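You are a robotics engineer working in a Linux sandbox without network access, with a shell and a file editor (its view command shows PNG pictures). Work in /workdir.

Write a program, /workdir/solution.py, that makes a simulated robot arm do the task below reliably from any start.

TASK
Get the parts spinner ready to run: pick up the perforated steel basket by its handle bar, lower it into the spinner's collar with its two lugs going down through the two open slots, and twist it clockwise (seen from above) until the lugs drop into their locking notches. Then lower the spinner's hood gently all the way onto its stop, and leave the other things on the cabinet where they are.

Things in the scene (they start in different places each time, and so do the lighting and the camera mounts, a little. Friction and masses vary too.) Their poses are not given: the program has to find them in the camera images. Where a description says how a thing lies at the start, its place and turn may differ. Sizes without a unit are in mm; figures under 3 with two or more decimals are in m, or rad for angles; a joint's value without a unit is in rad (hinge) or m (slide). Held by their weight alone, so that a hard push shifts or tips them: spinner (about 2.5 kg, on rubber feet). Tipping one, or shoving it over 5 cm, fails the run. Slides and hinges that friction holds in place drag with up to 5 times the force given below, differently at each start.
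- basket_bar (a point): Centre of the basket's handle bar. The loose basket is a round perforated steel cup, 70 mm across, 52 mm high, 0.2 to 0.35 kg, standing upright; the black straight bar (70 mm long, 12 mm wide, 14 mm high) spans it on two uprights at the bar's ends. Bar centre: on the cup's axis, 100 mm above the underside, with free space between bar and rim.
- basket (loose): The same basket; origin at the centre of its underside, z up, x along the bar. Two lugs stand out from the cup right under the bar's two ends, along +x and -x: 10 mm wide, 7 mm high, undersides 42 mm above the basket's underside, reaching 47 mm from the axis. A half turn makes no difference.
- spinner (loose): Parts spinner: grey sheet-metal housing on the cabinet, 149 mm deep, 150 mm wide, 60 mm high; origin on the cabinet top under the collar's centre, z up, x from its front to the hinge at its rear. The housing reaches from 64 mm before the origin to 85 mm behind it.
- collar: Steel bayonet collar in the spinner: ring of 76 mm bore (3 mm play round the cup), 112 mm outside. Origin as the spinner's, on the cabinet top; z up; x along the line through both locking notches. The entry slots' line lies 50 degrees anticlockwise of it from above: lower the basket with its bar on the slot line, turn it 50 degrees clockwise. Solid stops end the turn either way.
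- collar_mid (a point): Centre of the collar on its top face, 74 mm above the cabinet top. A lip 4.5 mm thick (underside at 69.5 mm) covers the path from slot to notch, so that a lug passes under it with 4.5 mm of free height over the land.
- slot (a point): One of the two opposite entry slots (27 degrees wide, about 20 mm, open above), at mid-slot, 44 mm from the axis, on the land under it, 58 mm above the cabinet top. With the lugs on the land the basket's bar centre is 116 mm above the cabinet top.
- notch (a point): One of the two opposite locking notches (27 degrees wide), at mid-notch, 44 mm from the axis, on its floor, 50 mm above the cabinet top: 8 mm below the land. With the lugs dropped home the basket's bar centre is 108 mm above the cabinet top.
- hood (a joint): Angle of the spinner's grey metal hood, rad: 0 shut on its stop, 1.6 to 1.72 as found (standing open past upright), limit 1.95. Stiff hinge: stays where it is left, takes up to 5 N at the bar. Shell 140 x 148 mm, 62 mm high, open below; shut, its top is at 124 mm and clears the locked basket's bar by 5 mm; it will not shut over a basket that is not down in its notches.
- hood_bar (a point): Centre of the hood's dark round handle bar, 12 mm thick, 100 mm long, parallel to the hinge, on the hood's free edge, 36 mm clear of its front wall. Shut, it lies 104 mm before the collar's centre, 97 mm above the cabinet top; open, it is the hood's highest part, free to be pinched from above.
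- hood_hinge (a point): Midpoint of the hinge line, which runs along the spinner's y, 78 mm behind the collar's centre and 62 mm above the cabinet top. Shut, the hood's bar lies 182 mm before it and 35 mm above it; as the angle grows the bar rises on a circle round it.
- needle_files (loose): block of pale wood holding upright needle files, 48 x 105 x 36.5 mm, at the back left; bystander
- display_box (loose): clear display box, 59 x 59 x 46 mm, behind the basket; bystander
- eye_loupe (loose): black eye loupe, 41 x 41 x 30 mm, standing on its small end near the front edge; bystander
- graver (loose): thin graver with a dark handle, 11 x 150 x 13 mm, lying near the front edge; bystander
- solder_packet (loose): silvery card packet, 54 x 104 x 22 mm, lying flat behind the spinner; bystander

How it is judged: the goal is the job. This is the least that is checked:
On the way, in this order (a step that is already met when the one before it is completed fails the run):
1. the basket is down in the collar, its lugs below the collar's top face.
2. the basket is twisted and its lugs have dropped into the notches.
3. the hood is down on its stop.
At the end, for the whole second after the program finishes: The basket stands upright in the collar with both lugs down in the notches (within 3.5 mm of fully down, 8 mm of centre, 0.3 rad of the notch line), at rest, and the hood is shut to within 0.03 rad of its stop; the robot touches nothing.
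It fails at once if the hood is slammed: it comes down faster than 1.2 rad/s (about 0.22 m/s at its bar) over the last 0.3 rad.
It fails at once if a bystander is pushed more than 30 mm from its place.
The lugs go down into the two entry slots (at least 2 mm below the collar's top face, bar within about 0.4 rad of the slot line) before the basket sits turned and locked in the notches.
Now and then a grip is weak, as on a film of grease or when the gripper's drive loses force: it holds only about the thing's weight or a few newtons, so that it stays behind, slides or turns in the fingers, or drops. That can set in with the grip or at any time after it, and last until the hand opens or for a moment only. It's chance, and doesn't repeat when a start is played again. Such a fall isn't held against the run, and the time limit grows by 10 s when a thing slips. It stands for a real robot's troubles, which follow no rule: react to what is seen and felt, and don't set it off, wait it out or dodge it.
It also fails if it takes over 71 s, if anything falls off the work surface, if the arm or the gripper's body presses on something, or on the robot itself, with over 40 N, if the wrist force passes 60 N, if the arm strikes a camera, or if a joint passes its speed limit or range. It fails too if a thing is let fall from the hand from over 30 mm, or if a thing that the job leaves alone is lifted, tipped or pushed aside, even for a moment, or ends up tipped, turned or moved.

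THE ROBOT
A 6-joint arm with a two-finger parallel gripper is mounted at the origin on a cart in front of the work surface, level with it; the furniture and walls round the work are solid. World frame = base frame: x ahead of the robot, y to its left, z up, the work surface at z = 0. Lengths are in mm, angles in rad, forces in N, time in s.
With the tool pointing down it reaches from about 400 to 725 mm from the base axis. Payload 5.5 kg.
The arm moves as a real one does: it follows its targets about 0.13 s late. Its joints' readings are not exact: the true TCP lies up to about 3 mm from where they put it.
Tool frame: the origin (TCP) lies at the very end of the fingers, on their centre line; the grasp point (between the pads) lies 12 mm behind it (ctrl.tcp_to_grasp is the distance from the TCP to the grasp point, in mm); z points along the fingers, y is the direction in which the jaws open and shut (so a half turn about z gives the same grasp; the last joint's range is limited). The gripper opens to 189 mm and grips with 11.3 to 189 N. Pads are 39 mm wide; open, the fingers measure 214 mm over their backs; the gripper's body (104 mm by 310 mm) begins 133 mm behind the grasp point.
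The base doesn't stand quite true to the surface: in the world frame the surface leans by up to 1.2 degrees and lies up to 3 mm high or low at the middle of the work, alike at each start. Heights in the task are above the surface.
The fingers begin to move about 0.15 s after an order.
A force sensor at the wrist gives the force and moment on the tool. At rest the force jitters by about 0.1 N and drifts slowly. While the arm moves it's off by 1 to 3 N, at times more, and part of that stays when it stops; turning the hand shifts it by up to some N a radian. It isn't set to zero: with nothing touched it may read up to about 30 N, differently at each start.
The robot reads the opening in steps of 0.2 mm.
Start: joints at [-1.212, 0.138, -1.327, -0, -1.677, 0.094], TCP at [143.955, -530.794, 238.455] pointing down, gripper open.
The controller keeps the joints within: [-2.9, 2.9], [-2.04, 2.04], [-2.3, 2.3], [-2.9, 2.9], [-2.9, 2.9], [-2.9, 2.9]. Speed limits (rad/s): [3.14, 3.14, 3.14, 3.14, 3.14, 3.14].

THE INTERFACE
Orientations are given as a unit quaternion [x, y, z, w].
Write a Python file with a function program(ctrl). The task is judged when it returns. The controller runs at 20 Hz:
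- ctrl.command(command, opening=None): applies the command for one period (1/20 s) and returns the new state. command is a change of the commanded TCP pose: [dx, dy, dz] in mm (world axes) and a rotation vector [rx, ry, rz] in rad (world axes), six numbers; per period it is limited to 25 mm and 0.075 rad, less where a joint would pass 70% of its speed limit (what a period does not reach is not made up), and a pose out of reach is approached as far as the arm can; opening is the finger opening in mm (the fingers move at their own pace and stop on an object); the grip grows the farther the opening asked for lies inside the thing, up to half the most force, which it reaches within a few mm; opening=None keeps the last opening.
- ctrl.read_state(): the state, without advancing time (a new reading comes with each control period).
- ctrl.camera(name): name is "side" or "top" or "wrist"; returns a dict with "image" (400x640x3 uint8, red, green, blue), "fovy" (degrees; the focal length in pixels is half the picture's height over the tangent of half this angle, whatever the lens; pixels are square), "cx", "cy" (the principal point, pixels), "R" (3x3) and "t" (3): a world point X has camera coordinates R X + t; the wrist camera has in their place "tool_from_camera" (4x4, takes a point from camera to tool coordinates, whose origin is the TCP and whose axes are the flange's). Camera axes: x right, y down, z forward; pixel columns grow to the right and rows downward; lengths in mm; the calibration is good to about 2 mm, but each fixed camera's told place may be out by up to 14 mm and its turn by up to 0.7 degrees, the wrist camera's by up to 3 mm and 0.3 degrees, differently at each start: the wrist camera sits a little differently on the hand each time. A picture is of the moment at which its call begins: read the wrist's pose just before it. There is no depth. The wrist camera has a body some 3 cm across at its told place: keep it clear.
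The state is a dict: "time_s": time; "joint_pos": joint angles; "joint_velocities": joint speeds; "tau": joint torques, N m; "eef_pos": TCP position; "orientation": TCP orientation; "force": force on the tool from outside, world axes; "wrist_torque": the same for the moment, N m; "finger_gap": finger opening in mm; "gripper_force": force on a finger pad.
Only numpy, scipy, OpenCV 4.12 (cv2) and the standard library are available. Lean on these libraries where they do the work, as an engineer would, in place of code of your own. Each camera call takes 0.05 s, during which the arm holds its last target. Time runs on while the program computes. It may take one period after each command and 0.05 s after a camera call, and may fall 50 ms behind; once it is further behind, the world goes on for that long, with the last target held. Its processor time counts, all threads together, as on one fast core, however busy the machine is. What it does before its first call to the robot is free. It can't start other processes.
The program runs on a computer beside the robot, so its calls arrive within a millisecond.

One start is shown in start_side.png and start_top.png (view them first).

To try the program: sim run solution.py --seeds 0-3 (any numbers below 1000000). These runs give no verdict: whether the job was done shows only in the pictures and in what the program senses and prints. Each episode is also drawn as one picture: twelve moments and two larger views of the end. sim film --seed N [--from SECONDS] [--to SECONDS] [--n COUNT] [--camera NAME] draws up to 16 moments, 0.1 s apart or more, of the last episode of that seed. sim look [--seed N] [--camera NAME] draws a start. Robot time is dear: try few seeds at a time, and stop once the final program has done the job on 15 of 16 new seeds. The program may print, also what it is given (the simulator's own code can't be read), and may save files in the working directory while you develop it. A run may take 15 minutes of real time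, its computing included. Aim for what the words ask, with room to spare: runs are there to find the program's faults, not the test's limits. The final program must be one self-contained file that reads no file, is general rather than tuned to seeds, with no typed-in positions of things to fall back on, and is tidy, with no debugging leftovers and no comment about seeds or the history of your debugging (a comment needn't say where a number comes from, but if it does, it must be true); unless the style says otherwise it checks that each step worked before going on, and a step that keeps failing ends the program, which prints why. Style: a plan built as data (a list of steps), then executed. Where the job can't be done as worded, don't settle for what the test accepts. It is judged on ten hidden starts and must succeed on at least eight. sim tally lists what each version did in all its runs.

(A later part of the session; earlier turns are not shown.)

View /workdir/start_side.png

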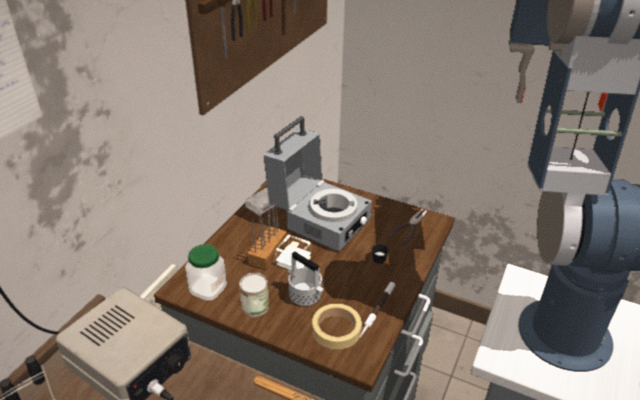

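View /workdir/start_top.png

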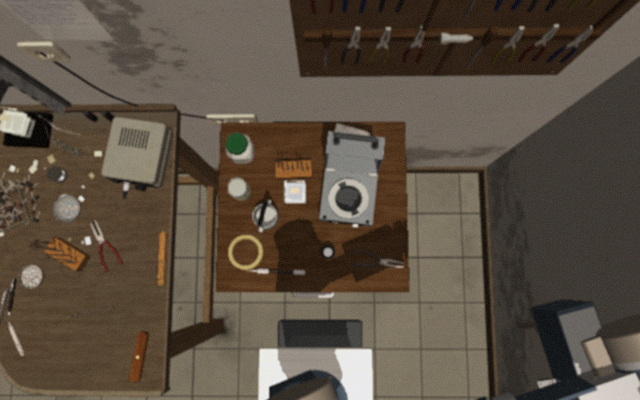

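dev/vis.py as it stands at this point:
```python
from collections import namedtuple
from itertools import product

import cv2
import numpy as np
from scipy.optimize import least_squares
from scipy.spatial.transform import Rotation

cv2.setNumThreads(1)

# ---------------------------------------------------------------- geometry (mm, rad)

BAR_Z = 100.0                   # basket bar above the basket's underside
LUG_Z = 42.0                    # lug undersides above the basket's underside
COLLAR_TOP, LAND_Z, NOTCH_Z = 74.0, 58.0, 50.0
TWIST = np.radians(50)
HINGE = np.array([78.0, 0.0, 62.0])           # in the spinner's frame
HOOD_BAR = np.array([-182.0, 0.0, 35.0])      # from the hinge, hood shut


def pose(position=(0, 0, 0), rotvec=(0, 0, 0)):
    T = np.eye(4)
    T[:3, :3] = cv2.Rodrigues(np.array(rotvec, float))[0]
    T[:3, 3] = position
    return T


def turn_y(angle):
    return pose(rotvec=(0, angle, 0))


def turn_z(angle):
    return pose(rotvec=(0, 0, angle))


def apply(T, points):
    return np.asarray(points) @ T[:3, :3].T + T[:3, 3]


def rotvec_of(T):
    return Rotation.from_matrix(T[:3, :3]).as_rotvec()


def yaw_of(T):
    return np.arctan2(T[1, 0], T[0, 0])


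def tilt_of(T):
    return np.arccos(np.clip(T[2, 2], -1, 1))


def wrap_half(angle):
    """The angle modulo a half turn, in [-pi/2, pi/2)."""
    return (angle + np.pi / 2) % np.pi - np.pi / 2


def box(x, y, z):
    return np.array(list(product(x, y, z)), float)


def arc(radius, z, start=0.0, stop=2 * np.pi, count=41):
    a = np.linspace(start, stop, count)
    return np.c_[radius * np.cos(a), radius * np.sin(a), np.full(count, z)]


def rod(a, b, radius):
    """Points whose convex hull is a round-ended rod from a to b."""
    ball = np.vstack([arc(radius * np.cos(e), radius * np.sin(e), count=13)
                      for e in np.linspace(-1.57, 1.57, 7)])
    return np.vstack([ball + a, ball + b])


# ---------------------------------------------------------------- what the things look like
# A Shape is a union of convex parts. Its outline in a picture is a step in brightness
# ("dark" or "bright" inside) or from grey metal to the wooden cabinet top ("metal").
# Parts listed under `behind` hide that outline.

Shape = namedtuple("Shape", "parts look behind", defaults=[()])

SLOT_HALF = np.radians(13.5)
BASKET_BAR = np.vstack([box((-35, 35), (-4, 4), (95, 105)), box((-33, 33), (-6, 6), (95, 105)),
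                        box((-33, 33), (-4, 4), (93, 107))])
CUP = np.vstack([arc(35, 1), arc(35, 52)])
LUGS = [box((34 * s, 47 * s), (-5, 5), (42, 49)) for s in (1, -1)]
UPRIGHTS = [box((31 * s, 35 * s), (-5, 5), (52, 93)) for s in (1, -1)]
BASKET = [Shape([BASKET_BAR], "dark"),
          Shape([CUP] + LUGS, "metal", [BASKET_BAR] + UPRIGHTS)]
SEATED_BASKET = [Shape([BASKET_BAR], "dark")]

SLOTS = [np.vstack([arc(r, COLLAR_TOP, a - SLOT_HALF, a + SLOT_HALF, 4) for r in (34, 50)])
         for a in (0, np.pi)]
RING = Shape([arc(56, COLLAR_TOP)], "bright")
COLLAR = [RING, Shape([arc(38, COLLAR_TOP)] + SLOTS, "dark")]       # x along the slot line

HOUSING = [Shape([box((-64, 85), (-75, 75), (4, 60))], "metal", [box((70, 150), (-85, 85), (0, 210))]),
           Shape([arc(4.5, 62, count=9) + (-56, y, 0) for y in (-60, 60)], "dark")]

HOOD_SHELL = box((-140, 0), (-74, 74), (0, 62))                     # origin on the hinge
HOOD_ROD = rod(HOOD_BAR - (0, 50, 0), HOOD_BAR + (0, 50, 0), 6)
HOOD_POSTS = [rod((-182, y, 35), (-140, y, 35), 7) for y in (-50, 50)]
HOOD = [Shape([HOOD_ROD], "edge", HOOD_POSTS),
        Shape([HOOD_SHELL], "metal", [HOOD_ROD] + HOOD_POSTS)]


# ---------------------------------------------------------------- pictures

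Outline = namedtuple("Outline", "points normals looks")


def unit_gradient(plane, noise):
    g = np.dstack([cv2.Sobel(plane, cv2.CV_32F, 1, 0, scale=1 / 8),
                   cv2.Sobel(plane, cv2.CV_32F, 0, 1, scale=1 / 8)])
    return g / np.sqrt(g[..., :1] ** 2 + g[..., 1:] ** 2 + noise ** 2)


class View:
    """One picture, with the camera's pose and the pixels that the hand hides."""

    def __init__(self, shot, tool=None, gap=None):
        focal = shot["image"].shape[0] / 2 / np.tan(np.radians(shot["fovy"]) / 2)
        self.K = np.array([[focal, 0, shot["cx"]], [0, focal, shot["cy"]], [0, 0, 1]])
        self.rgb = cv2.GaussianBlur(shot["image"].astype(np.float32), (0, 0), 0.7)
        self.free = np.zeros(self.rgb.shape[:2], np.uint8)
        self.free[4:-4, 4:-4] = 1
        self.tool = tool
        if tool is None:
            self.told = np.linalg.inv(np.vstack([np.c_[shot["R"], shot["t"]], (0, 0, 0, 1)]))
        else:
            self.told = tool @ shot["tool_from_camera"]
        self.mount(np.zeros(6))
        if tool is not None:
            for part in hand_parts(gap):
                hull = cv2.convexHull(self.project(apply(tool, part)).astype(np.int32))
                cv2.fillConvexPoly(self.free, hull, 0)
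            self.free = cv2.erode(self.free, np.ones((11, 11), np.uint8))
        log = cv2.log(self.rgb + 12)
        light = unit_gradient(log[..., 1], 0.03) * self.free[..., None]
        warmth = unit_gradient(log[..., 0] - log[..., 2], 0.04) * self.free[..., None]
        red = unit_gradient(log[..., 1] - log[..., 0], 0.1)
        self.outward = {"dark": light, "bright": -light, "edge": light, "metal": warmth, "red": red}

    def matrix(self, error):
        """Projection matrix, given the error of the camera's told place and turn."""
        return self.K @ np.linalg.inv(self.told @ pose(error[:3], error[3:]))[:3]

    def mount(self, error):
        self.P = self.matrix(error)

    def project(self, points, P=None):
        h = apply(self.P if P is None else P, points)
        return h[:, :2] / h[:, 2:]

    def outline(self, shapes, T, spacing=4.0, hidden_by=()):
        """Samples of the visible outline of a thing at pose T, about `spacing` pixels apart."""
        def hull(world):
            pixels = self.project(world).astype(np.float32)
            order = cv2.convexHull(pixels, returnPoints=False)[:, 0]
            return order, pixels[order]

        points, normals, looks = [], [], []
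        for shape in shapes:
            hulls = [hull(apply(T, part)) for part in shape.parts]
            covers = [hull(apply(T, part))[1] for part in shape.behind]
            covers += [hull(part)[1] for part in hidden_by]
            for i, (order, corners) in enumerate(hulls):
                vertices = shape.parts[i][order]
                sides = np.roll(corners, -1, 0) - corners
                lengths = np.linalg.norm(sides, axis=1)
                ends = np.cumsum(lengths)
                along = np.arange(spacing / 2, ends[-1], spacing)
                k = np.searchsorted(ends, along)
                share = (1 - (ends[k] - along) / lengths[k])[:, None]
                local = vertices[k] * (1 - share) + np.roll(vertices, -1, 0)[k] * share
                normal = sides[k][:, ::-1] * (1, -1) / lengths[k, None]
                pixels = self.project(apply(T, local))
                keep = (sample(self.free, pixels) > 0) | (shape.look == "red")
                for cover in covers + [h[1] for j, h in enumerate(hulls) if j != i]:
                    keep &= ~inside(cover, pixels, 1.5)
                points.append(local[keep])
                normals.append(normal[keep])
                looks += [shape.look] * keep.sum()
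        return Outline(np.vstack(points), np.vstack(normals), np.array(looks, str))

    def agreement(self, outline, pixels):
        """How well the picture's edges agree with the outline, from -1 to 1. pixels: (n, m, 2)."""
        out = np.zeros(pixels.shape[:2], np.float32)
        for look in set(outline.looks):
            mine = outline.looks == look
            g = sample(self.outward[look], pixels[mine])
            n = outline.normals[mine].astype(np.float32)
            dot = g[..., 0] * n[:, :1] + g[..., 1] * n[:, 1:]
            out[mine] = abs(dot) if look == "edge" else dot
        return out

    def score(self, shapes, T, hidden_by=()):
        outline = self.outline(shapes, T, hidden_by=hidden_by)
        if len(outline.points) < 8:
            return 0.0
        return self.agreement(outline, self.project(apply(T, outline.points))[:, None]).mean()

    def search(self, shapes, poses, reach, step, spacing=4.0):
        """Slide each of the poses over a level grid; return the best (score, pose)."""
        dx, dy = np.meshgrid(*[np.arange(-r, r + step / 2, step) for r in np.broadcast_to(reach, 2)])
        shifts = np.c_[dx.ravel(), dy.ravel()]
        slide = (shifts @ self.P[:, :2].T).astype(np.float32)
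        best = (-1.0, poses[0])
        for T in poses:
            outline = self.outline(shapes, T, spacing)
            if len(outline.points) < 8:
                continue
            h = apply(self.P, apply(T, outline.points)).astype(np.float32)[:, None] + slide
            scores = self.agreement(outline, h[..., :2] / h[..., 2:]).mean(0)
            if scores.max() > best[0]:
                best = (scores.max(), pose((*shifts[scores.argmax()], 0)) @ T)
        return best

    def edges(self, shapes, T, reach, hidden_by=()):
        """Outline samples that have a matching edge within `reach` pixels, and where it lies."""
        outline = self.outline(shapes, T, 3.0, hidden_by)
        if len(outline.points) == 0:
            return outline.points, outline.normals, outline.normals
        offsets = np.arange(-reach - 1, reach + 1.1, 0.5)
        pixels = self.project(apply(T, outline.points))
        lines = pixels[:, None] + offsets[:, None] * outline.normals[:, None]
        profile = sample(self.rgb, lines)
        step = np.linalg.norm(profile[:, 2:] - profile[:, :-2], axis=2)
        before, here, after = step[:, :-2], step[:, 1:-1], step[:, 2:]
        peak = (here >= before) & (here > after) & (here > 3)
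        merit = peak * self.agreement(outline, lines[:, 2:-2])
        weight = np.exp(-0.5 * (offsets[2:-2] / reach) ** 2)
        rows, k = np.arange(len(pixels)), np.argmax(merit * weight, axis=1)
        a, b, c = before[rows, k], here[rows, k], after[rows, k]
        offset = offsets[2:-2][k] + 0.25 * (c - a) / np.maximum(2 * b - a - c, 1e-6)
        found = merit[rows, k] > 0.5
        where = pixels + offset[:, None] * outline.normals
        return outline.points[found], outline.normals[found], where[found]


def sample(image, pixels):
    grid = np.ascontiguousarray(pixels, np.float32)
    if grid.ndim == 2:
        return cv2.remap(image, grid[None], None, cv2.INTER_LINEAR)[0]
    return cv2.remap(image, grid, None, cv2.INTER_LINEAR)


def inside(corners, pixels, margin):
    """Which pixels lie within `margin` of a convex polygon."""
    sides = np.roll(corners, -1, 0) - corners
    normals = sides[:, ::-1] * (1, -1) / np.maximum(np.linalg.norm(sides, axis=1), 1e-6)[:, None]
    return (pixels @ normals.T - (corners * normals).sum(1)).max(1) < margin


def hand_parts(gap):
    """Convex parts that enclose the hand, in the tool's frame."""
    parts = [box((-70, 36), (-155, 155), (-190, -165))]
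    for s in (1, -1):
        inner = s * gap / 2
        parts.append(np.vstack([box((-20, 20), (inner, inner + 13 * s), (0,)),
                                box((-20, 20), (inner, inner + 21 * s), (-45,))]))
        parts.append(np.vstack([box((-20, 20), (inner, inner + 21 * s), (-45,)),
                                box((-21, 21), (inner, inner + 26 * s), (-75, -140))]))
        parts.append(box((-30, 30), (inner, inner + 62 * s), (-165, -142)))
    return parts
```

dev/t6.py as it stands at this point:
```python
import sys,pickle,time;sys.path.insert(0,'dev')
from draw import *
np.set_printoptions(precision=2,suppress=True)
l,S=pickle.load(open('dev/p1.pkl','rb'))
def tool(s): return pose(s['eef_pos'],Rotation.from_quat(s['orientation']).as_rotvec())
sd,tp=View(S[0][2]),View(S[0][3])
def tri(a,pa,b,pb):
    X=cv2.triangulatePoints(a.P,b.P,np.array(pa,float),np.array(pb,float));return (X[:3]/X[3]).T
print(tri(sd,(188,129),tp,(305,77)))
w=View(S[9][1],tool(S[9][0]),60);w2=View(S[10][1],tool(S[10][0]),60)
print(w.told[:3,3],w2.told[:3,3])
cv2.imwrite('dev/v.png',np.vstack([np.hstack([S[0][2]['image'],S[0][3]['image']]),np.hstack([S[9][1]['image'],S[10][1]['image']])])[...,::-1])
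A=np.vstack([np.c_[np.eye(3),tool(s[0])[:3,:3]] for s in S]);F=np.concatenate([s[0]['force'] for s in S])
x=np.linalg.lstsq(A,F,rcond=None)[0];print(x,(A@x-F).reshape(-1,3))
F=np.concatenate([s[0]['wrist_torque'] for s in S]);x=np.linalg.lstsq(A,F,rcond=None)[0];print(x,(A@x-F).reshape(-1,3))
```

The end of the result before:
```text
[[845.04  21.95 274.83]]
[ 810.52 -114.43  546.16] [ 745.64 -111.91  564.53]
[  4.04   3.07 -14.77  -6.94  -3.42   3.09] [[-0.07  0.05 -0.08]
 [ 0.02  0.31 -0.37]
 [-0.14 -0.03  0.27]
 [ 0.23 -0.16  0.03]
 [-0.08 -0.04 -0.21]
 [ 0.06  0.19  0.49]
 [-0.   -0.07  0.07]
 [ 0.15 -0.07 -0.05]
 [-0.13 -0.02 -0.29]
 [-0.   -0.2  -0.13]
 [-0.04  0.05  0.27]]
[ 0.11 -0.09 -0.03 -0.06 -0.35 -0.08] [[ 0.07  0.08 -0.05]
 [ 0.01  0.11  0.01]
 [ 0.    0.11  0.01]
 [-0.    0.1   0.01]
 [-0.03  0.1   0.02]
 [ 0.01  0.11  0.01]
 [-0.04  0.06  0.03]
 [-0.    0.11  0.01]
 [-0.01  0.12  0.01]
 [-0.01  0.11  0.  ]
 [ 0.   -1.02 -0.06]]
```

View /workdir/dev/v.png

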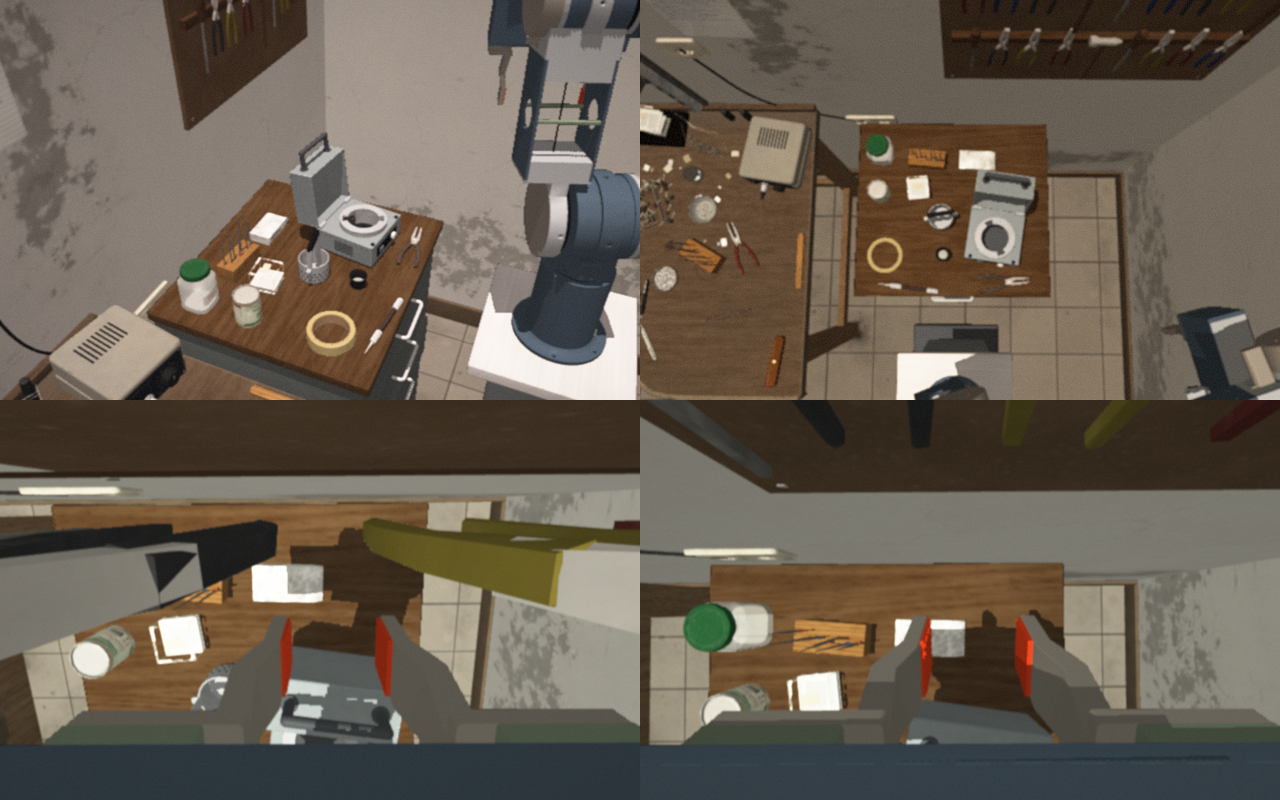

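```bash
cd /workdir; cat > solution.py <<'E'
"""Load the parts spinner: lock the basket into the bayonet collar, then shut the hood.

Things are found by matching the outlines of their known shapes to the edges in the pictures:
roughly in the top camera, then closely in the wrist camera. Contacts are made under force
guard. PLAN, at the end of the file, lists the steps and what is done when one of them fails.
Lengths are in mm, angles in rad, forces in N.
"""
from collections import Counter, namedtuple
from itertools import product

import cv2
import numpy as np
from scipy.ndimage import uniform_filter1d
from scipy.optimize import least_squares
from scipy.spatial.transform import Rotation

cv2.setNumThreads(1)

PERIOD = 0.05

# Heights above the cabinet top.
COLLAR_TOP = 74.0
BAR_STANDING, BAR_ON_LAND, BAR_LOCKED = 100.0, 116.0, 108.0     # of the basket's bar
BAR_LUGS_ON_COLLAR = COLLAR_TOP + 58.0
BAR_CUP_ON_COLLAR = COLLAR_TOP + 100.0
TRAVEL_Z = 310.0                # fingertips clear of the open hood
LOOK_Z = 175.0                  # fingertips clear of the basket

TWIST = np.radians(50)
HINGE = np.array([78.0, 0.0, 62.0])             # in the spinner's frame
HOOD_BAR = np.array([-182.0, 0.0, 35.0])        # from the hinge, with the hood shut
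BAR_WIDTH = 12.0                # both handle bars
HAND_MAX_X = 775.0              # keeps the hand off the tools that hang on the wall


class StepFailed(Exception):
    pass


def require(condition, reason):
    if not condition:
        raise StepFailed(reason)


# ------------------------------------------------------------------ poses (4x4 matrices)

def pose(position=(0, 0, 0), rotvec=(0, 0, 0)):
    T = np.eye(4)
    T[:3, :3] = cv2.Rodrigues(np.array(rotvec, float))[0]
    T[:3, 3] = position
    return T


def up(height):
    return pose((0, 0, height))


def turn_x(angle):
    return pose(rotvec=(angle, 0, 0))


def turn_y(angle):
    return pose(rotvec=(0, angle, 0))


def turn_z(angle):
    return pose(rotvec=(0, 0, angle))


inv = np.linalg.inv
FLIP = turn_x(np.pi)            # between the tool's frame and the hand's, whose z points up


def apply(T, points):
    return np.asarray(points) @ T[:3, :3].T + T[:3, 3]


def vector_of(T):
    return np.r_[T[:3, 3], Rotation.from_matrix(T[:3, :3]).as_rotvec()]


def yaw_of(T):
    return np.arctan2(T[1, 0], T[0, 0])


def tilt_of(T):
    return np.arccos(np.clip(T[2, 2], -1, 1))


def wrap_half(angle):
    """The angle modulo a half turn, within a quarter turn of zero."""
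    return (angle + np.pi / 2) % np.pi - np.pi / 2


# ------------------------------------------------------------------ shapes

def box(x, y, z):
    return np.array(list(product(x, y, z)), float)


def arc(radius, z, start=0.0, stop=2 * np.pi, count=41):
    a = np.linspace(start, stop, count)
    return np.c_[radius * np.cos(a), radius * np.sin(a), np.full(count, z)]


def rounded(corners, radius):
    """Points whose convex hull is that of the corners, grown by the radius."""
    ball = np.vstack([arc(radius * np.cos(e), radius * np.sin(e), count=13)
                      for e in np.linspace(-1.57, 1.57, 7)])
    return np.vstack([ball + corner for corner in corners])


# A Shape is a union of convex parts; the parts under `behind` hide its outline. `look` says
# what the inside is like against the outside: "dark", "bright", "metal" (against the wooden
# cabinet top), "red", or "edge" (any step in brightness).
Shape = namedtuple("Shape", "parts look behind", defaults=[()])

# The basket's frame is at the centre of its bar, x along the bar.
BAR = rounded(box((-32, 32), (-2.7, 2.7), (-4, 4)), 3)
CUP = np.vstack([arc(35, -99), arc(35, -48)])
LUGS = [box((34 * s, 47 * s), (-5, 5), (-58, -51)) for s in (1, -1)]
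HANDLE = [BAR] + [box((31 * s, 35 * s), (-5, 5), (-48, -7)) for s in (1, -1)]

SLOTS = [np.vstack([arc(r, COLLAR_TOP, a - 0.2356, a + 0.2356, 4) for r in (34, 50)])
         for a in (0, np.pi)]
HOUSING = box((-64, 85), (-75, 75), (4, 60))
HOOD_SHELL = box((-140, 0), (-74, 74), (0, 62))                 # origin on the hinge
HOOD_ROD = rounded([HOOD_BAR + (0, y, 0) for y in (-50, 50)], 6)
HOOD_POSTS = [rounded([(-182, y, 35), (-140, y, 35)], 7) for y in (-50, 50)]
HOOD_SEAM = box((-8, 8), (-76, 76), (-4, 4))

SHAPES = {
    "basket": [Shape([BAR], "dark"), Shape([CUP] + LUGS, "metal", HANDLE)],
    "basket on metal": [Shape([BAR], "dark"), Shape([CUP] + LUGS, "edge", HANDLE)],
    "basket in collar": [Shape([BAR], "dark"), Shape([arc(35, -48)], "edge", HANDLE + LUGS)],
    "collar": [Shape([arc(56, COLLAR_TOP)], "bright"),          # x along the slot line
               Shape([arc(38, COLLAR_TOP)] + SLOTS, "dark")],
    "housing": [Shape([HOUSING], "metal", [box((70, 150), (-85, 85), (0, 210))]),
                Shape([arc(4, 62, count=9) + (-56, y, 0) for y in (-60, 60)], "dark")],
    "hood": [Shape([HOOD_ROD], "dark", HOOD_POSTS),
             Shape([HOOD_SHELL], "metal", [HOOD_ROD, HOOD_SEAM] + HOOD_POSTS)],
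}


def pad_shapes(gap):
    """The red finger pads, in the hand's frame."""
    return [Shape([box((-17.8, 17.8), (s * gap / 2, s * (gap / 2 + 2.7)), (1.3, 46.5))
                   for s in (1, -1)], "red")]


HAND_BODY = box((-70, 36), (-155, 155), (165, 290))


def hand_parts(gap):
    """Convex parts that cover what the wrist camera sees of the hand, in the hand's frame."""
    parts = [box((-70, 36), (-155, 155), (165, 190))]
    for s in (1, -1):
        def section(thickness, *heights):
            return box((-20, 20), (s * gap / 2, s * (gap / 2 + thickness)), heights)
        parts += [np.vstack([section(13, 0), section(15, 45)]),
                  np.vstack([section(15, 45), section(25, 75, 140)]),
                  box((-30, 30), (s * gap / 2, s * (gap / 2 + 62)), (142, 165))]
    return parts


# ------------------------------------------------------------------ pictures

Outline = namedtuple("Outline", "points normals looks")


def sample(image, pixels):
    grid = np.ascontiguousarray(pixels, np.float32)
    if grid.ndim == 2:
        return cv2.remap(image, grid[None], None, cv2.INTER_LINEAR)[0]
    return cv2.remap(image, grid, None, cv2.INTER_LINEAR)


def outward_normals(corners):
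    sides = np.roll(corners, -1, 0) - corners
    lengths = np.maximum(np.linalg.norm(sides, axis=1), 1e-6)
    return sides[:, ::-1] * (1, -1) / lengths[:, None], lengths


def inside(corners, pixels, margin=1.5):
    """Which of the pixels lie in a convex polygon, or within the margin of it."""
    normals = outward_normals(corners)[0]
    return (pixels @ normals.T - (corners * normals).sum(1)).max(1) < margin


def unit_gradient(plane, noise):
    """The gradient's direction, fading to zero where it is no stronger than the noise."""
    gx, gy = (cv2.Sobel(plane, cv2.CV_32F, *d, scale=1 / 8) for d in ((1, 0), (0, 1)))
    size = cv2.sqrt(gx * gx + gy * gy + noise ** 2)
    return cv2.merge([gx / size, gy / size])


class View:
    """One picture, with the camera's pose and the pixels that the hand leaves free."""

    def __init__(self, shot, hand=None, gap=None, mount_error=np.eye(4)):
        focal = shot["image"].shape[0] / 2 / np.tan(np.radians(shot["fovy"]) / 2)
        self.K = np.array([[focal, 0, shot["cx"]], [0, focal, shot["cy"]], [0, 0, 1]])
        self.hand, self.gap = hand, gap
        if hand is None:
            self.told = inv(np.vstack([np.c_[shot["R"], shot["t"]], (0, 0, 0, 1)]))
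        else:
            self.told = hand @ FLIP @ shot["tool_from_camera"]
        self.P = self.projection(mount_error)

        self.rgb = cv2.GaussianBlur(shot["image"].astype(np.float32), (0, 0), 0.7)
        free = np.ones(self.rgb.shape[:2], np.uint8)
        for part in hand_parts(gap) if hand is not None else ():
            corners = self.project(apply(hand, part)).astype(np.int32)
            cv2.fillConvexPoly(free, cv2.convexHull(corners), 0)
        self.free = cv2.erode(free, np.ones((7, 7), np.uint8), borderValue=0)

        red, green, blue = cv2.split(cv2.log(self.rgb + 12))
        light = unit_gradient(green, 0.03)
        self.outward = {"dark": light, "edge": light, "bright": -light,
                        "metal": unit_gradient(red - blue, 0.04),
                        "red": unit_gradient(green - red, 0.1)}

    def projection(self, mount_error):
        return self.K @ inv(self.told @ mount_error)[:3]

    def project(self, points, P=None):
        h = apply(self.P if P is None else P, points)
        return h[:, :2] / h[:, 2:]

    def outline(self, shapes, T, spacing=3.0, hidden_by=()):
        """Samples, `spacing` pixels apart, of the visible outline of a thing at pose T."""
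        def hull(points):
            pixels = self.project(points).astype(np.float32)
            order = cv2.convexHull(pixels, returnPoints=False)[:, 0]
            return order, pixels[order]

        points, normals, looks = [], [], []
        for shape in shapes:
            hulls = [hull(apply(T, part)) for part in shape.parts]
            covers = [hull(apply(T, part))[1] for part in shape.behind]
            covers += [hull(part)[1] for part in hidden_by]
            for i, (order, corners) in enumerate(hulls):
                side_normals, lengths = outward_normals(corners)
                ends = np.cumsum(lengths)
                along = np.arange(0, ends[-1], spacing)
                side = np.searchsorted(ends, along)
                left = ((ends[side] - along) / lengths[side])[:, None]
                vertices = shape.parts[i][order]
                local = vertices[side] * left + np.roll(vertices, -1, 0)[side] * (1 - left)
                pixels = self.project(apply(T, local))
                keep = (sample(self.free, pixels) > 0) | (shape.look == "red")
                for cover in covers + [h[1] for j, h in enumerate(hulls) if j != i]:
                    keep &= ~inside(cover, pixels)
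                points.append(local[keep])
                normals.append(side_normals[side][keep])
                looks += [shape.look] * keep.sum()
        return Outline(np.vstack(points), np.vstack(normals), np.array(looks, str))

    def agreement(self, outline, pixels):
        """How well the picture agrees with each sample (-1 to 1) at each of its row of pixels."""
        result = np.zeros(pixels.shape[:2], np.float32)
        for look in set(outline.looks):
            mine = outline.looks == look
            g = sample(self.outward[look], pixels[mine])
            n = outline.normals[mine].astype(np.float32)
            dot = g[..., 0] * n[:, :1] + g[..., 1] * n[:, 1:]
            result[mine] = abs(dot) if look == "edge" else dot
        return result

    def search(self, shapes, poses, reach=0.0, step=1.0, hidden_by=()):
        """Slide each of the poses over a level grid. Returns the best score and its pose."""
        axes = [np.arange(-r, r + step / 2, step) for r in np.broadcast_to(reach, 2)]
        shifts = np.stack(np.meshgrid(*axes), -1).reshape(-1, 2)
        slide = (shifts @ self.P[:, :2].T).astype(np.float32)
        best = (-1.0, poses[0])
        for T in poses:
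            outline = self.outline(shapes, T, hidden_by=hidden_by)
            if len(outline.points) < 12:
                continue
            h = apply(self.P, apply(T, outline.points)).astype(np.float32)[:, None] + slide
            scores = self.agreement(outline, h[..., :2] / h[..., 2:]).mean(0)
            if scores.max() > best[0]:
                best = (float(scores.max()), pose((*shifts[scores.argmax()], 0)) @ T)
        return best

    def edges(self, shapes, T, reach, hidden_by=()):
        """Outline samples with a matching edge within `reach` pixels: points, normals, edges."""
        outline = self.outline(shapes, T, hidden_by=hidden_by)
        if len(outline.points) == 0:
            return outline.points, outline.normals, outline.normals
        offsets = np.arange(-reach - 1, reach + 1.1, 0.5)
        pixels = self.project(apply(T, outline.points))
        lines = pixels[:, None] + offsets[:, None] * outline.normals[:, None]
        profile = sample(self.rgb, lines)
        step = np.linalg.norm(profile[:, 2:] - profile[:, :-2], axis=2)
        before, here, after = step[:, :-2], step[:, 1:-1], step[:, 2:]
        offsets = offsets[2:-2]
        merit = self.agreement(outline, lines[:, 2:-2]) * (here >= np.maximum(before, after))
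        best = (np.arange(len(pixels)),
                np.argmax(merit * np.exp(-0.5 * (offsets / reach) ** 2), axis=1))
        a, b, c = before[best], here[best], after[best]
        offset = offsets[best[1]] + 0.25 * (c - a) / np.maximum(2 * b - a - c, 1e-6)
        found = merit[best] > 0.45
        where = pixels + offset[:, None] * outline.normals
        return outline.points[found], outline.normals[found], where[found]


class Scene:
    """Where things are believed to be, kept as a few frames that pictures can refine."""

    def __init__(self):
        self.frames = {name: np.eye(4) for name in (
            "mount",        # true wrist camera, from its told pose
            "pads",         # true fingers, from the hand's reported pose
            "spinner", "basket",
            "slots",        # slot line, from the spinner
            "hinge")}       # the hood's turn about its hinge

    def pose(self, thing, view=None, frames=None):
        f = frames or self.frames
        if thing == "pads":
            return view.hand @ f["pads"]
        if thing == "housing":
            return f["spinner"]
        if thing == "collar":
            return f["spinner"] @ f["slots"]
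        if thing == "hood":
            return f["spinner"] @ pose(HINGE) @ f["hinge"]
        return f["basket"]

    @property
    def hood_angle(self):
        return vector_of(self.frames["hinge"])[4]

    def shapes(self, thing, view):
        return pad_shapes(view.gap) if thing == "pads" else SHAPES[thing]

    def covers(self, thing):
        """The hood, which can stand between a camera and the other things."""
        return [] if thing in ("hood", "pads") else [apply(self.pose("hood"), HOOD_SHELL)]

    def score(self, view, thing):
        return view.search(self.shapes(thing, view), [self.pose(thing, view)],
                           hidden_by=self.covers(thing))[0]

    def refine(self, sightings, reaches=(5, 3, 2), **spreads):
        """Fit the named frames to the edges in the (view, thing) sightings.

        Each spread holds six prior deviations (x, y, z, then turns); a zero fixes that one.
        """
        start = dict(self.frames)
        sigma = np.array(list(spreads.values()), float)
        loose = sigma > 0
        views = {view for view, _ in sightings}

        def frames_at(x):
            change = np.zeros_like(sigma)
            change[loose] = x * sigma[loose]
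            return {**start, **{name: start[name] @ pose(c[:3], c[3:])
                                for name, c in zip(spreads, change)}}

        def residuals(x, matches):
            f = frames_at(x)
            P = {view: view.projection(f["mount"]) for view in views}
            miss = np.concatenate([
                ((view.project(apply(self.pose(thing, view, f), points), P[view]) - where)
                 * normals).sum(1) for view, thing, points, normals, where in matches])
            return np.r_[miss / (1 + 4 * miss ** 2) ** 0.35, x]     # outliers count for little

        x = np.zeros(loose.sum())
        for reach in reaches:
            for view in views:
                view.P = view.projection(self.frames["mount"])
            matches = [(view, thing, *view.edges(self.shapes(thing, view), self.pose(thing, view),
                                                 reach, self.covers(thing)))
                       for view, thing in sightings]
            x = least_squares(residuals, x, args=(matches,), ftol=1e-3, max_nfev=8).x
            self.frames = frames_at(x)
        for view in views:
            view.P = view.projection(self.frames["mount"])


# ------------------------------------------------------------------ the arm

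class Arm:
    """Moves the hand (origin at the TCP, z up when the fingers point down) and feels force."""

    def __init__(self, ctrl):
        self.ctrl = ctrl
        self.state = ctrl.read_state()
        self.goal = self.hand
        self.rests = []             # (hand rotation, force reading) with nothing touched
        self.note_rest()

    @property
    def hand(self):
        turn = Rotation.from_quat(self.state["orientation"]).as_rotvec()
        return pose(self.state["eef_pos"], turn) @ FLIP

    @property
    def gap(self):
        return self.state["finger_gap"]

    def note_rest(self):
        """Learn the part of the force sensor's offset that turns with the hand, and tare."""
        self.rests.append((self.hand[:3, :3], self.state["force"]))
        rows = np.vstack([np.c_[np.eye(3), R] for R, _ in self.rests] + [0.02 * np.eye(6)[3:]])
        readings = np.concatenate([force for _, force in self.rests] + [np.zeros(3)])
        self.turning_offset = np.linalg.lstsq(rows, readings, rcond=None)[0][3:]
        self.tare()

    def tare(self):
        self.fixed_offset = self.state["force"] - self.hand[:3, :3] @ self.turning_offset
        self.torque_offset = self.state["wrist_torque"][2]

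    @property
    def force(self):
        return self.state["force"] - self.fixed_offset - self.hand[:3, :3] @ self.turning_offset

    @property
    def torque(self):
        """Moment about the vertical, N m."""
        return self.state["wrist_torque"][2] - self.torque_offset

    def step(self, goal, opening=None):
        change = np.r_[goal[:3, 3] - self.goal[:3, 3], vector_of(goal @ inv(self.goal))[3:]]
        self.state = self.ctrl.command(change, opening)
        self.goal = goal

    def hold(self, seconds, opening=None):
        for _ in range(round(seconds / PERIOD)):
            self.step(self.goal, opening)

    def settle(self):
        for _ in range(20):
            self.step(self.goal)
            if np.abs(self.state["joint_velocities"]).max() < 0.008:
                break

    def halt(self):
        """Stop where the hand is, giving up the distance by which it lags its target."""
        self.step(pose(self.hand[:3, 3] - self.goal[:3, 3]) @ self.goal)

    def path(self, waypoints, speed, spin, ramp):
        """One pose per period through the waypoints, with ramps and rounded corners."""
        knots = np.array([vector_of(T) for T in [self.goal, *waypoints]])
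        legs = np.diff(knots, axis=0)
        times = np.cumsum(np.r_[0, np.maximum(np.linalg.norm(legs[:, :3], axis=1) / speed,
                                              np.linalg.norm(legs[:, 3:], axis=1) / spin) + 1e-6])
        ticks = np.arange(PERIOD - ramp / 2, times[-1] + ramp / 2 + PERIOD, PERIOD)
        samples = np.column_stack([np.interp(ticks, times, column) for column in knots.T])
        samples = uniform_filter1d(samples, 2 * round(ramp / 2 / PERIOD) + 1, axis=0, mode="nearest")
        return [pose(v[:3], v[3:]) for v in samples[:-1]] + [waypoints[-1]]

    def move(self, *waypoints, speed=280.0, spin=1.2, opening=None, guard=20.0):
        """Move through free space and come to rest; fails on meeting anything."""
        for goal in self.path(waypoints, speed, spin, ramp=0.3):
            self.step(goal, opening)
            if np.linalg.norm(self.force) > guard:
                self.halt()
                raise StepFailed("the hand met something on its way")
        self.settle()
        miss = vector_of(inv(self.goal) @ self.hand)
        if np.linalg.norm(miss[:3]) > 4 or np.linalg.norm(miss[3:]) > 0.02:
            self.goal = self.hand
            raise StepFailed("the arm did not reach its target")

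    def give_way(self, axes, slack=4.0):
        """The shift that relieves the force along the given unit axes, beyond the slack."""
        axes = np.atleast_2d(axes)
        load = axes @ self.force
        excess = load - np.clip(load, -slack, slack)
        return np.clip(0.03 * excess, -0.6, 0.6) @ axes

    def lower(self, axis, distance, speed, touch=5.0):
        """Go down along `axis`, yielding sideways. Returns True if stopped by a contact."""
        count = max(1, int(np.ceil(distance / (speed * PERIOD))))
        for i in range(count + 4):
            shift = -axis * max(distance, 0) / count * (i < count) + self.give_way(np.eye(3)[:2])
            self.step(pose(shift) @ self.goal)
            if self.force @ axis > touch:
                self.halt()
                return True
        return False

    def set_fingers(self, opening):
        """Open or shut the fingers and wait until they stop."""
        self.hold(0.25, opening)
        for _ in range(40):
            before = self.gap
            self.step(self.goal)
            if abs(self.gap - before) < 0.3:
                break

    def look(self, mount_error):
        self.state = self.ctrl.read_state()
        return View(self.ctrl.camera("wrist"), self.hand, self.gap, mount_error)


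# ------------------------------------------------------------------ the job

# Prior deviations for Scene.refine: x, y, z, then the turns about them.
MOUNT = (2, 2, 2, 0.004, 0.004, 0.004)
STANDING = (10, 10, 4, 0.012, 0.012, 0.1)
SHIFTED = (3, 3, 0, 0, 0, 0.02)
IN_HAND = (3, 0.5, 4, 0.005, 0.05, 0.01)
ABOUT_Y = (0, 0, 0, 0, 0.1, 0)
ABOUT_Z = (0, 0, 0, 0, 0, 0.1)

HALF_TURN = np.arange(-np.pi / 2, np.pi / 2, 0.1)
SEEN = 0.5                      # least outline score of a thing that is really there
LOOSE, ON_LAND, LOCKED = "outside the collar", "on the land", "locked"


class Job:
    """The actions that the plan is made of. Each raises StepFailed unless it worked."""

    def __init__(self, ctrl):
        self.ctrl = ctrl
        self.arm = Arm(ctrl)
        self.scene = Scene()
        self.sightings = []
        self.basket_is = LOOSE
        self.held = None            # the basket's pose in the hand

    def look(self):
        return self.arm.look(self.scene.frames["mount"])

    def at_spinner(self, x, y, z, yaw=0.0):
        return self.scene.pose("housing") @ pose((x, y, z), (0, 0, yaw))

    def in_collar(self, height, turned=0.0):
        """The basket's pose on the collar's axis, turned clockwise from the slot line."""
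        return self.scene.pose("collar") @ up(height) @ turn_z(-turned)

    def basket_from_collar(self, basket=None):
        """The bar's distance from the collar's axis, its height, and its clockwise turn."""
        T = inv(self.scene.pose("collar")) @ (self.scene.pose("basket") if basket is None else basket)
        return np.hypot(*T[:2, 3]), T[2, 3], wrap_half(-yaw_of(T))

    def set_basket(self, T):
        """Of the basket's two equal poses, keep the one that is nearest the slot line."""
        turn = yaw_of(inv(self.scene.pose("collar")) @ T)
        self.scene.frames["basket"] = T @ turn_z(wrap_half(turn) - turn)

    def round_hood(self, here, there):
        """Waypoints from one hand pose to another that keep in front of the open hood."""
        spinner = self.scene.pose("housing")
        ends = [vector_of(inv(spinner) @ T) for T in (here, there)]
        behind = max(ends, key=lambda v: v[0])
        if behind[0] < 15:
            return [there]
        via = (ends[0] + ends[1]) / 2
        via[:3] = 0, behind[1], max(ends[0][2], ends[1][2])
        return [spinner @ pose(via[:3], via[3:]), there]

    # -- finding things

    def find_roughly(self):
        view, frames = View(self.ctrl.camera("top")), self.scene.frames
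        middle, reach = pose((560, 0, 0)), (220, 300)       # what the arm can reach ahead of it
        body = SHAPES["housing"] + [Shape([arc(56, COLLAR_TOP)], "bright"),
                                    Shape([arc(38, COLLAR_TOP)], "dark")]
        score, frames["spinner"] = view.search(
            body, [middle @ turn_z(a) for a in np.arange(-0.6, 0.61, 0.15)], reach, 5)
        require(score > 0.35, "the top camera does not show the spinner")
        score, frames["basket"] = view.search(
            SHAPES["basket"], [middle @ up(BAR_STANDING) @ turn_z(a) for a in HALF_TURN[::2]], reach, 4)
        require(score > SEEN, "the top camera does not show the basket")

    def survey(self):
        """From high above: calibrate the wrist camera on the pads and place everything."""
        scene, frames = self.scene, self.scene.frames
        x, y = frames["spinner"][:2, 3]
        above = pose((x, (2 * y + frames["basket"][1, 3]) / 3, TRAVEL_Z + 20))
        here = self.arm.goal
        halfway = (vector_of(here) + vector_of(above)) / 2
        halfway[:2] *= (np.hypot(*here[:2, 3]) + np.hypot(*above[:2, 3])) / 2 / np.hypot(*halfway[:2])
        halfway[2] = above[2, 3]
        self.arm.move(pose(halfway[:3], halfway[3:]), above, speed=400, opening=189)
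        self.arm.note_rest()
        view = self.look()
        scene.refine([(view, "pads")], (7, 3, 2), mount=MOUNT)
        frames = scene.frames

        rough = frames["spinner"]
        _, centred = view.search(SHAPES["housing"] + [Shape([arc(56, COLLAR_TOP)], "bright")],
                                 [rough @ turn_z(a) for a in np.arange(-0.15, 0.16, 0.05)], 40, 2)
        _, collar = view.search(SHAPES["collar"], [centred @ turn_z(a) for a in HALF_TURN], 4, 2)
        frames["spinner"], frames["slots"] = centred, turn_z(yaw_of(inv(centred) @ collar))
        self.find_hood(view, np.arange(1.5, 1.9, 0.01))
        _, basket = view.search(SHAPES["basket"],
                                [frames["basket"] @ turn_z(a) for a in np.arange(-0.3, 0.31, 0.1)], 40, 2)
        self.set_basket(basket)
        self.sightings = [(view, "pads")]
        self.add_sightings(view, "housing", "collar", "hood", "basket")

    def find_hood(self, view, angles):
        hinge = self.scene.pose("housing") @ pose(HINGE)
        _, hood = view.search(SHAPES["hood"], [hinge @ turn_y(a) for a in angles])
        self.scene.frames["hinge"] = inv(hinge) @ hood

    def add_sightings(self, view, *things):
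        """Refit everything to all the pictures so far; the first thing must show in this one."""
        self.sightings += [(view, thing) for thing in things]
        self.scene.refine(self.sightings, mount=MOUNT, pads=(0.3, 0.3, 0, 0.002, 0.002, 0.01),
                          spinner=STANDING, slots=ABOUT_Z, hinge=ABOUT_Y, basket=STANDING)
        require(self.scene.score(view, things[0]) > SEEN, f"the {things[0]} is not where expected")

    def measure_collar(self):
        self.arm.move(self.in_collar(LOOK_Z) @ pose((-25, 0, 0)), opening=150)
        self.arm.note_rest()
        self.add_sightings(self.look(), "collar", "housing", "basket")

    def over_basket(self, back=25.0):
        """A hand pose from which the whole basket shows between the open fingers."""
        basket = self.scene.pose("basket")
        height = max(LOOK_Z, basket[2, 3] + 60)
        return pose((*basket[:2, 3], height), (0, 0, yaw_of(basket))) @ pose((-back, 0, 0))

    def measure_basket(self):
        self.arm.move(*self.round_hood(self.arm.goal, self.over_basket(0)), opening=90)
        self.arm.note_rest()
        self.add_sightings(self.look(), "basket", "collar", "housing")

    # -- the basket

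    def grip_depth(self, basket):
        """How far the fingertips reach past the bar: less if the body comes over the hood's bar."""
        rod = apply(inv(basket) @ self.scene.pose("hood"), HOOD_ROD)
        low, high = HAND_BODY.min(0)[:2], HAND_BODY.max(0)[:2]
        outside = np.maximum(low - rod[:, :2], rod[:, :2] - high).max(1)
        return 18.0 if outside.min() > 10 else 8.0

    def grip_basket(self):
        arm, basket = self.arm, self.scene.pose("basket")
        depth = min(self.grip_depth(T) for T in (basket, self.in_collar(BAR_ON_LAND)))
        arm.move(basket @ up(35), basket @ up(-depth), speed=120, opening=44, guard=10)
        arm.note_rest()
        arm.set_fingers(0)
        require(abs(arm.gap - BAR_WIDTH) < 3, f"the fingers shut to {arm.gap:.0f} mm, not on the bar")
        self.held = inv(arm.hand) @ basket
        self.held[1, 3] = 0.0       # the fingers centre the bar

    def check_hold(self, thing):
        """Measure the basket's pose in the hand. Returns how far it has moved there."""
        require(abs(self.arm.gap - BAR_WIDTH) < 3, "the basket has left the fingers")
        view, before = self.look(), self.held
        candidates = [view.hand @ up(-drop) @ before for drop in range(0, 18, 2)]
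        self.scene.frames["basket"] = view.search(SHAPES[thing], candidates)[1]
        self.scene.refine([(view, thing)], basket=IN_HAND)
        require(self.scene.score(view, thing) > SEEN, "the basket does not show in the hand")
        self.held = inv(view.hand) @ self.scene.pose("basket")
        moved = vector_of(inv(before) @ self.held)
        print("   held", np.round(vector_of(self.held), 3), np.round(moved, 3), self.scene.score(view, thing))
        return np.linalg.norm(moved[:3]) + 50 * np.linalg.norm(moved[3:])

    def lift_basket(self):
        """Raise the basket a little, where a weak grip does no harm, and see that it came."""
        self.arm.move(up(14) @ self.arm.goal, speed=80)
        require(self.check_hold("basket") < 5, "the basket slides in the fingers")

    def carry_basket(self):
        arm = self.arm
        hover = self.in_collar(BAR_CUP_ON_COLLAR + 8) @ inv(self.held)
        raised = up(hover[2, 3] + 8 - arm.goal[2, 3]) @ arm.goal
        route = self.round_hood(raised, up(8) @ hover)
        arm.move(up(-1) @ raised, raised, *route, hover, speed=220)
        arm.tare()
        self.check_hold("basket on metal")

    def bar_height(self):
        return self.basket_from_collar(self.arm.hand @ self.held)[1]

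    def lower_to(self, height, speed):
        """Lower the held basket until its bar is at this height. True if it touched first."""
        now = self.basket_from_collar(self.arm.goal @ self.held)[1]
        return self.arm.lower(self.scene.pose("collar")[:3, 2], now - height, speed)

    def insert_basket(self):
        self.arm.move(self.in_collar(BAR_CUP_ON_COLLAR + 5) @ inv(self.held), speed=60)
        require(not self.lower_to(BAR_CUP_ON_COLLAR - 5, 18), "the cup caught on the collar")
        require(not self.lower_to(BAR_LUGS_ON_COLLAR + 4, 50), "the cup jammed in the collar")
        touched = self.lower_to(BAR_ON_LAND - 6, 18)
        height = self.bar_height()
        print("   land at", height)
        require(touched, "the land was not felt under the lugs")
        require(height < BAR_ON_LAND + 7, "the lugs did not go down through the slots")
        self.basket_is = ON_LAND

    def twist_basket(self):
        """Raise the lugs to the middle of their channel, turn them, and let them down."""
        arm = self.arm
        arm.settle()
        land = self.bar_height()
        arm.step(up(arm.hand[2, 3] + 2.2 - arm.goal[2, 3]) @ arm.goal)
        arm.hold(0.2)
        turn = TWIST - self.basket_from_collar(arm.goal @ self.held)[2]
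        count = max(1, round(abs(turn) / (0.5 * PERIOD)))
        for _ in range(count):
            turned = arm.goal @ self.held @ turn_z(-turn / count) @ inv(self.held)
            arm.step(pose(arm.give_way(np.eye(3))) @ turned)
            if arm.torque > 0.7:
                arm.step(arm.hand)
                break
        arm.settle()
        self.lower_to(land - 12, 18)
        drop = land - self.bar_height()
        print("   drop", drop)
        require(drop > 5, "the lugs did not drop into the notches")
        self.scene.frames["basket"] = self.in_collar(BAR_LOCKED, TWIST)

    def let_go(self):
        self.arm.set_fingers(44)
        self.held = None
        self.arm.tare()

    def confirm_lock(self):
        self.let_go()
        self.arm.move(up(LOOK_Z - self.arm.goal[2, 3]) @ self.arm.goal, opening=100)
        self.arm.note_rest()
        self.place_in_collar(self.look())
        require(self.basket_is == LOCKED, f"the basket is {self.basket_is}")

    def place_in_collar(self, view):
        """Look for the basket down in the collar and note how it sits there."""
        thing = "basket in collar"
        candidates = [self.in_collar(BAR_ON_LAND, a) for a in np.arange(-0.1, TWIST, 0.05)]
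        candidates += [self.in_collar(BAR_LOCKED, TWIST + a) for a in (-0.1, -0.05, 0, 0.05, 0.1)]
        self.scene.frames["basket"] = view.search(SHAPES[thing], candidates, 4, 1)[1]
        self.scene.refine([(view, thing)], basket=(2, 2, 3, 0.01, 0.01, 0.1))
        offset, height, turned = self.basket_from_collar()
        print("   seat", offset, height, np.degrees(turned), self.scene.score(view, thing))
        if self.scene.score(view, thing) < SEEN or offset > 7 or height > BAR_ON_LAND + 7:
            self.basket_is = LOOSE
        elif abs(turned - TWIST) < 0.15 and height < (BAR_ON_LAND + BAR_LOCKED) / 2:
            self.basket_is = LOCKED
        else:
            self.basket_is = ON_LAND

    def recover_basket(self):
        raise StepFailed("no recovery")

    # -- the hood

    def on_hood_bar(self, angle):
        """The hand's pose that pinches the hood's bar, leaning back as far as the wall asks."""
        spinner = self.scene.pose("housing")
        bar = apply(pose(HINGE) @ turn_y(angle), HOOD_BAR)
        return spinner @ pose(bar) @ turn_y(-self.lean * max(angle, 0) / self.lean_angle) @ turn_z(-np.pi / 2) @ up(-15)

    def pinch_hood(self):
        arm, angle = self.arm, self.scene.hood_angle
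        self.lean_angle = max(angle, 0.1)
        for self.lean in np.arange(0, 0.8, 0.05):
            if apply(self.on_hood_bar(angle) @ up(45), HAND_BODY)[:, 0].max() < HAND_MAX_X:
                break
        pinch = self.on_hood_bar(angle)
        above = pinch @ up(50)
        rise = up(max(above[2, 3] - arm.goal[2, 3], 0)) @ arm.goal
        arm.move(rise, above, opening=44)
        arm.note_rest()
        arm.move(pinch, speed=100, guard=10)
        arm.note_rest()
        arm.set_fingers(BAR_WIDTH - 1.0)
        require(abs(arm.gap - BAR_WIDTH) < 3 and arm.state["gripper_force"] > 1,
                "the fingers did not find the hood's bar")

    def lower_hood(self):
        """Lead the bar round the hinge, slowing down near the stop, until the stop is felt."""
        arm, angle = self.arm, self.scene.hood_angle
        rate, yielded, drags = 0.0, np.zeros(2), [0.0]
        while angle > -0.05:
            rate = min(rate + 0.1, np.interp(angle, (0.05, 0.35, 0.6), (0.1, 0.4, 0.6)))
            angle -= rate * PERIOD
            R = (self.scene.pose("housing") @ turn_y(angle))[:3, :3]
            axes = np.array([R @ HOOD_BAR / np.linalg.norm(HOOD_BAR), R[:, 1]])
            yielded += axes @ arm.give_way(axes)
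            arm.step(pose(yielded @ axes) @ self.on_hood_bar(angle))
            drag = arm.force @ np.cross(axes[1], axes[0])
            if drag > (np.median(drags[-15:]) + 6 if angle < 0.1 else 32):
                break
            drags.append(drag)
        arm.halt()
        print("   hood", angle, drag, np.median(drags), yielded, self.lean)

    def confirm_hood(self):
        arm = self.arm
        arm.set_fingers(34)
        arm.move(arm.goal @ up(30), up(80) @ arm.goal @ up(30), speed=150)
        arm.set_fingers(130)
        view = self.look()
        self.find_hood(view, np.arange(-0.02, 1.8, 0.02))
        self.scene.refine([(view, "hood")], hinge=ABOUT_Y, spinner=SHIFTED)
        print("   hood angle", self.scene.hood_angle, self.scene.score(view, "hood"))
        require(self.scene.hood_angle < 0.02, f"the hood stands {self.scene.hood_angle:.2f} rad open")


# ------------------------------------------------------------------ the plan

# A step runs only while the basket is in one of the states under `when`. If it fails, `recover`
# is run and the plan goes on from the step named under `resume` (by default, the same step).
Step = namedtuple("Step", "name action when recover resume",
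                  defaults=[(LOOSE, ON_LAND, LOCKED), None, None])

REGRIP = dict(recover=Job.recover_basket, resume="grip the basket")

PLAN = [
    Step("find the spinner and the basket", Job.find_roughly),
    Step("survey from above", Job.survey),
    Step("measure the collar", Job.measure_collar, resume="survey from above"),
    Step("measure the basket", Job.measure_basket, resume="survey from above"),
    Step("grip the basket", Job.grip_basket, (LOOSE, ON_LAND), **REGRIP),
    Step("lift the basket", Job.lift_basket, (LOOSE,), **REGRIP),
    Step("carry it over the collar", Job.carry_basket, (LOOSE,), **REGRIP),
    Step("lower it through the slots", Job.insert_basket, (LOOSE,), **REGRIP),
    Step("twist it into the notches", Job.twist_basket, (ON_LAND,), **REGRIP),
    Step("let go and check the lock", Job.confirm_lock, (ON_LAND,), **REGRIP),
    Step("pinch the hood's bar", Job.pinch_hood),
    Step("lower the hood", Job.lower_hood),
    Step("let go and check the hood", Job.confirm_hood, resume="pinch the hood's bar"),
]
MAX_FAILURES = 3


def program(ctrl):
    job, failures, index = Job(ctrl), Counter(), 0
    names = [step.name for step in PLAN]
    while index < len(PLAN):
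        step = PLAN[index]
        index += 1
        if job.basket_is not in step.when:
            continue
        print(f"{job.arm.state['time_s']:5.1f} s  {step.name}")
        try:
            step.action(job)
        except StepFailed as failure:
            print(f"         failed: {failure}")
            failures[step.name] += 1
            if failures[step.name] >= MAX_FAILURES:
                print(f"Stopped: '{step.name}' keeps failing.")
                return
            try:
                if step.recover:
                    step.recover(job)
            except StepFailed as failure:
                print(f"Stopped: could not recover: {failure}.")
                return
            index = names.index(step.resume or step.name)
    print("Done: the basket is locked and the hood is shut.")
E
cat > dev/tail.py <<'E'

# ---- dev recorder
import pickle as _pk, os as _os, time as _tm
_program=program
class _Rec:
    def __init__(s,c): s.c=c;s.log=[];s.tcp_to_grasp=c.tcp_to_grasp
    def command(s,a,o=None): r=s.c.command(a,o);s.log.append(('cmd',np.array(a),o,r));return r
    def read_state(s): r=s.c.read_state();s.log.append(('state',r));return r
    def camera(s,n): r=s.c.camera(n);s.log.append(('cam',n,r));return r
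_jobs=[]
_ji=Job.__init__
def _init(self,c): _ji(self,c);_jobs.append(self)
Job.__init__=_init
_ref=Scene.refine;_fits=[]
def _refine(self,sg,*a,**k):
    _ref(self,sg,*a,**k);_fits.append((_jobs[-1].arm.state['time_s'],dict(self.frames),[t for v,t in sg if v is sg[-1][0]],sum(x[0]=='cam' for x in _jobs[-1].ctrl.log)-1))
Scene.refine=_refine
def program(ctrl):
    np.set_printoptions(precision=3,suppress=True,linewidth=200)
    r=_Rec(ctrl);_fits.clear()
    try: _program(r)
    finally:
        f=_jobs[-1].scene.frames;n='dev/rec/%d_%d.pkl'%(_tm.time()%1e6,_os.getpid())
        print(n,'spinner',vector_of(f['spinner']),'slot',np.degrees(yaw_of(f['slots'])).round(1),'mount',vector_of(f['mount']))
        _pk.dump((r.log,_fits),open(n,'wb'))
E
mkdir -p dev/rec; cat > dev/run.sh <<'E'
cd /workdir; cat solution.py dev/tail.py > dev/rec_solution.py; sim run dev/rec_solution.py --seeds $1
E
cat > dev/fake.py <<'E'
# offline smoke test of the first steps on the probe's pictures
import sys,pickle,time;sys.path.insert(0,'.')
from solution import *
np.set_printoptions(precision=3,suppress=True,linewidth=200)
l,S=pickle.load(open('dev/p1.pkl','rb'))
class C:
    i=0
    def read_state(s): return S[s.i][0]
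    def camera(s,n): return S[s.i][{'wrist':1,'top':3}[n]]
c=C();j=Job(c);seq=iter([1,3,5])
def mv(*w,**k):
    p=j.arm.path(w,280,1.2,.3);print(len(p),[vector_of(x) for x in w]);c.i=next(seq);j.arm.state=c.read_state();j.arm.goal=j.arm.hand
j.arm.move=mv
for f in (j.find_roughly,j.survey,j.measure_collar,j.measure_basket):
    t=time.process_time();f();print(f.__name__,time.process_time()-t,{k:vector_of(v) for k,v in j.scene.frames.items()})
E
python3 dev/fake.py
```

```text
find_roughly 1.563421465 {'mount': array([0., 0., 0., 0., 0., 0.]), 'pads': array([0., 0., 0., 0., 0., 0.]), 'spinner': array([ 475.  , -105.  ,    0.  ,    0.  ,    0.  ,   -0.15]), 'basket': array([536.   ,  44.   , 100.   ,   0.   ,   0.   ,  -1.371]), 'slots': array([0., 0., 0., 0., 0., 0.]), 'hinge': array([0., 0., 0., 0., 0., 0.])}
51 [array([ 373.269, -353.38 ,  330.   ,    0.   ,    0.   ,   -0.653]), array([475.   , -55.333, 330.   ,   0.   ,   0.   ,   0.   ])]
survey 1.5202793509999997 {'mount': array([-0.899, -0.953,  1.695,  0.003,  0.005,  0.001]), 'pads': array([ 0.009, -0.007,  0.   ,  0.001, -0.   , -0.001]), 'spinner': array([ 467.439, -110.505,   -3.235,   -0.009,    0.012,   -0.138]), 'basket': array([530.416,  41.353, 100.426,   0.006,   0.008,   1.736]), 'slots': array([0.   , 0.   , 0.   , 0.   , 0.   , 0.514]), 'hinge': array([ 0.  ,  0.  ,  0.  , -0.  ,  1.69,  0.  ])}
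20 [array([ 446.42 , -118.257,  172.116,   -0.006,    0.014,    0.376])]
measure_collar 1.5178698090000005 {'mount': array([ 0.121, -2.099,  1.792, -0.002,  0.001,  0.005]), 'pads': array([-0.012,  0.013,  0.   ,  0.002, -0.   , -0.005]), 'spinner': array([ 465.626, -109.291,   -2.252,   -0.008,    0.015,   -0.143]), 'basket': array([528.515,  42.682,  94.804,   0.01 ,   0.007,   1.724]), 'slots': array([0.   , 0.   , 0.   , 0.   , 0.   , 0.521]), 'hinge': array([ 0.   ,  0.   ,  0.   , -0.   ,  1.691,  0.   ])}
35 [array([490.788,  48.104, 175.539,  -0.001,   0.001,   0.862]), array([528.515,  42.682, 175.   ,   0.   ,   0.   ,   1.724])]
measure_basket 1.3632916680000005 {'mount': array([ 0.267, -2.095,  1.831, -0.002,  0.001,  0.008]), 'pads': array([-0.012,  0.017,  0.   ,  0.002,  0.   , -0.008]), 'spinner': array([ 465.512, -109.371,   -2.351,   -0.008,    0.016,   -0.146]), 'basket': array([528.98 ,  42.173,  95.112,   0.011,   0.009,   1.722]), 'slots': array([0.   , 0.   , 0.   , 0.   , 0.   , 0.522]), 'hinge': array([ 0.   ,  0.   ,  0.   , -0.   ,  1.688,  0.   ])}
```

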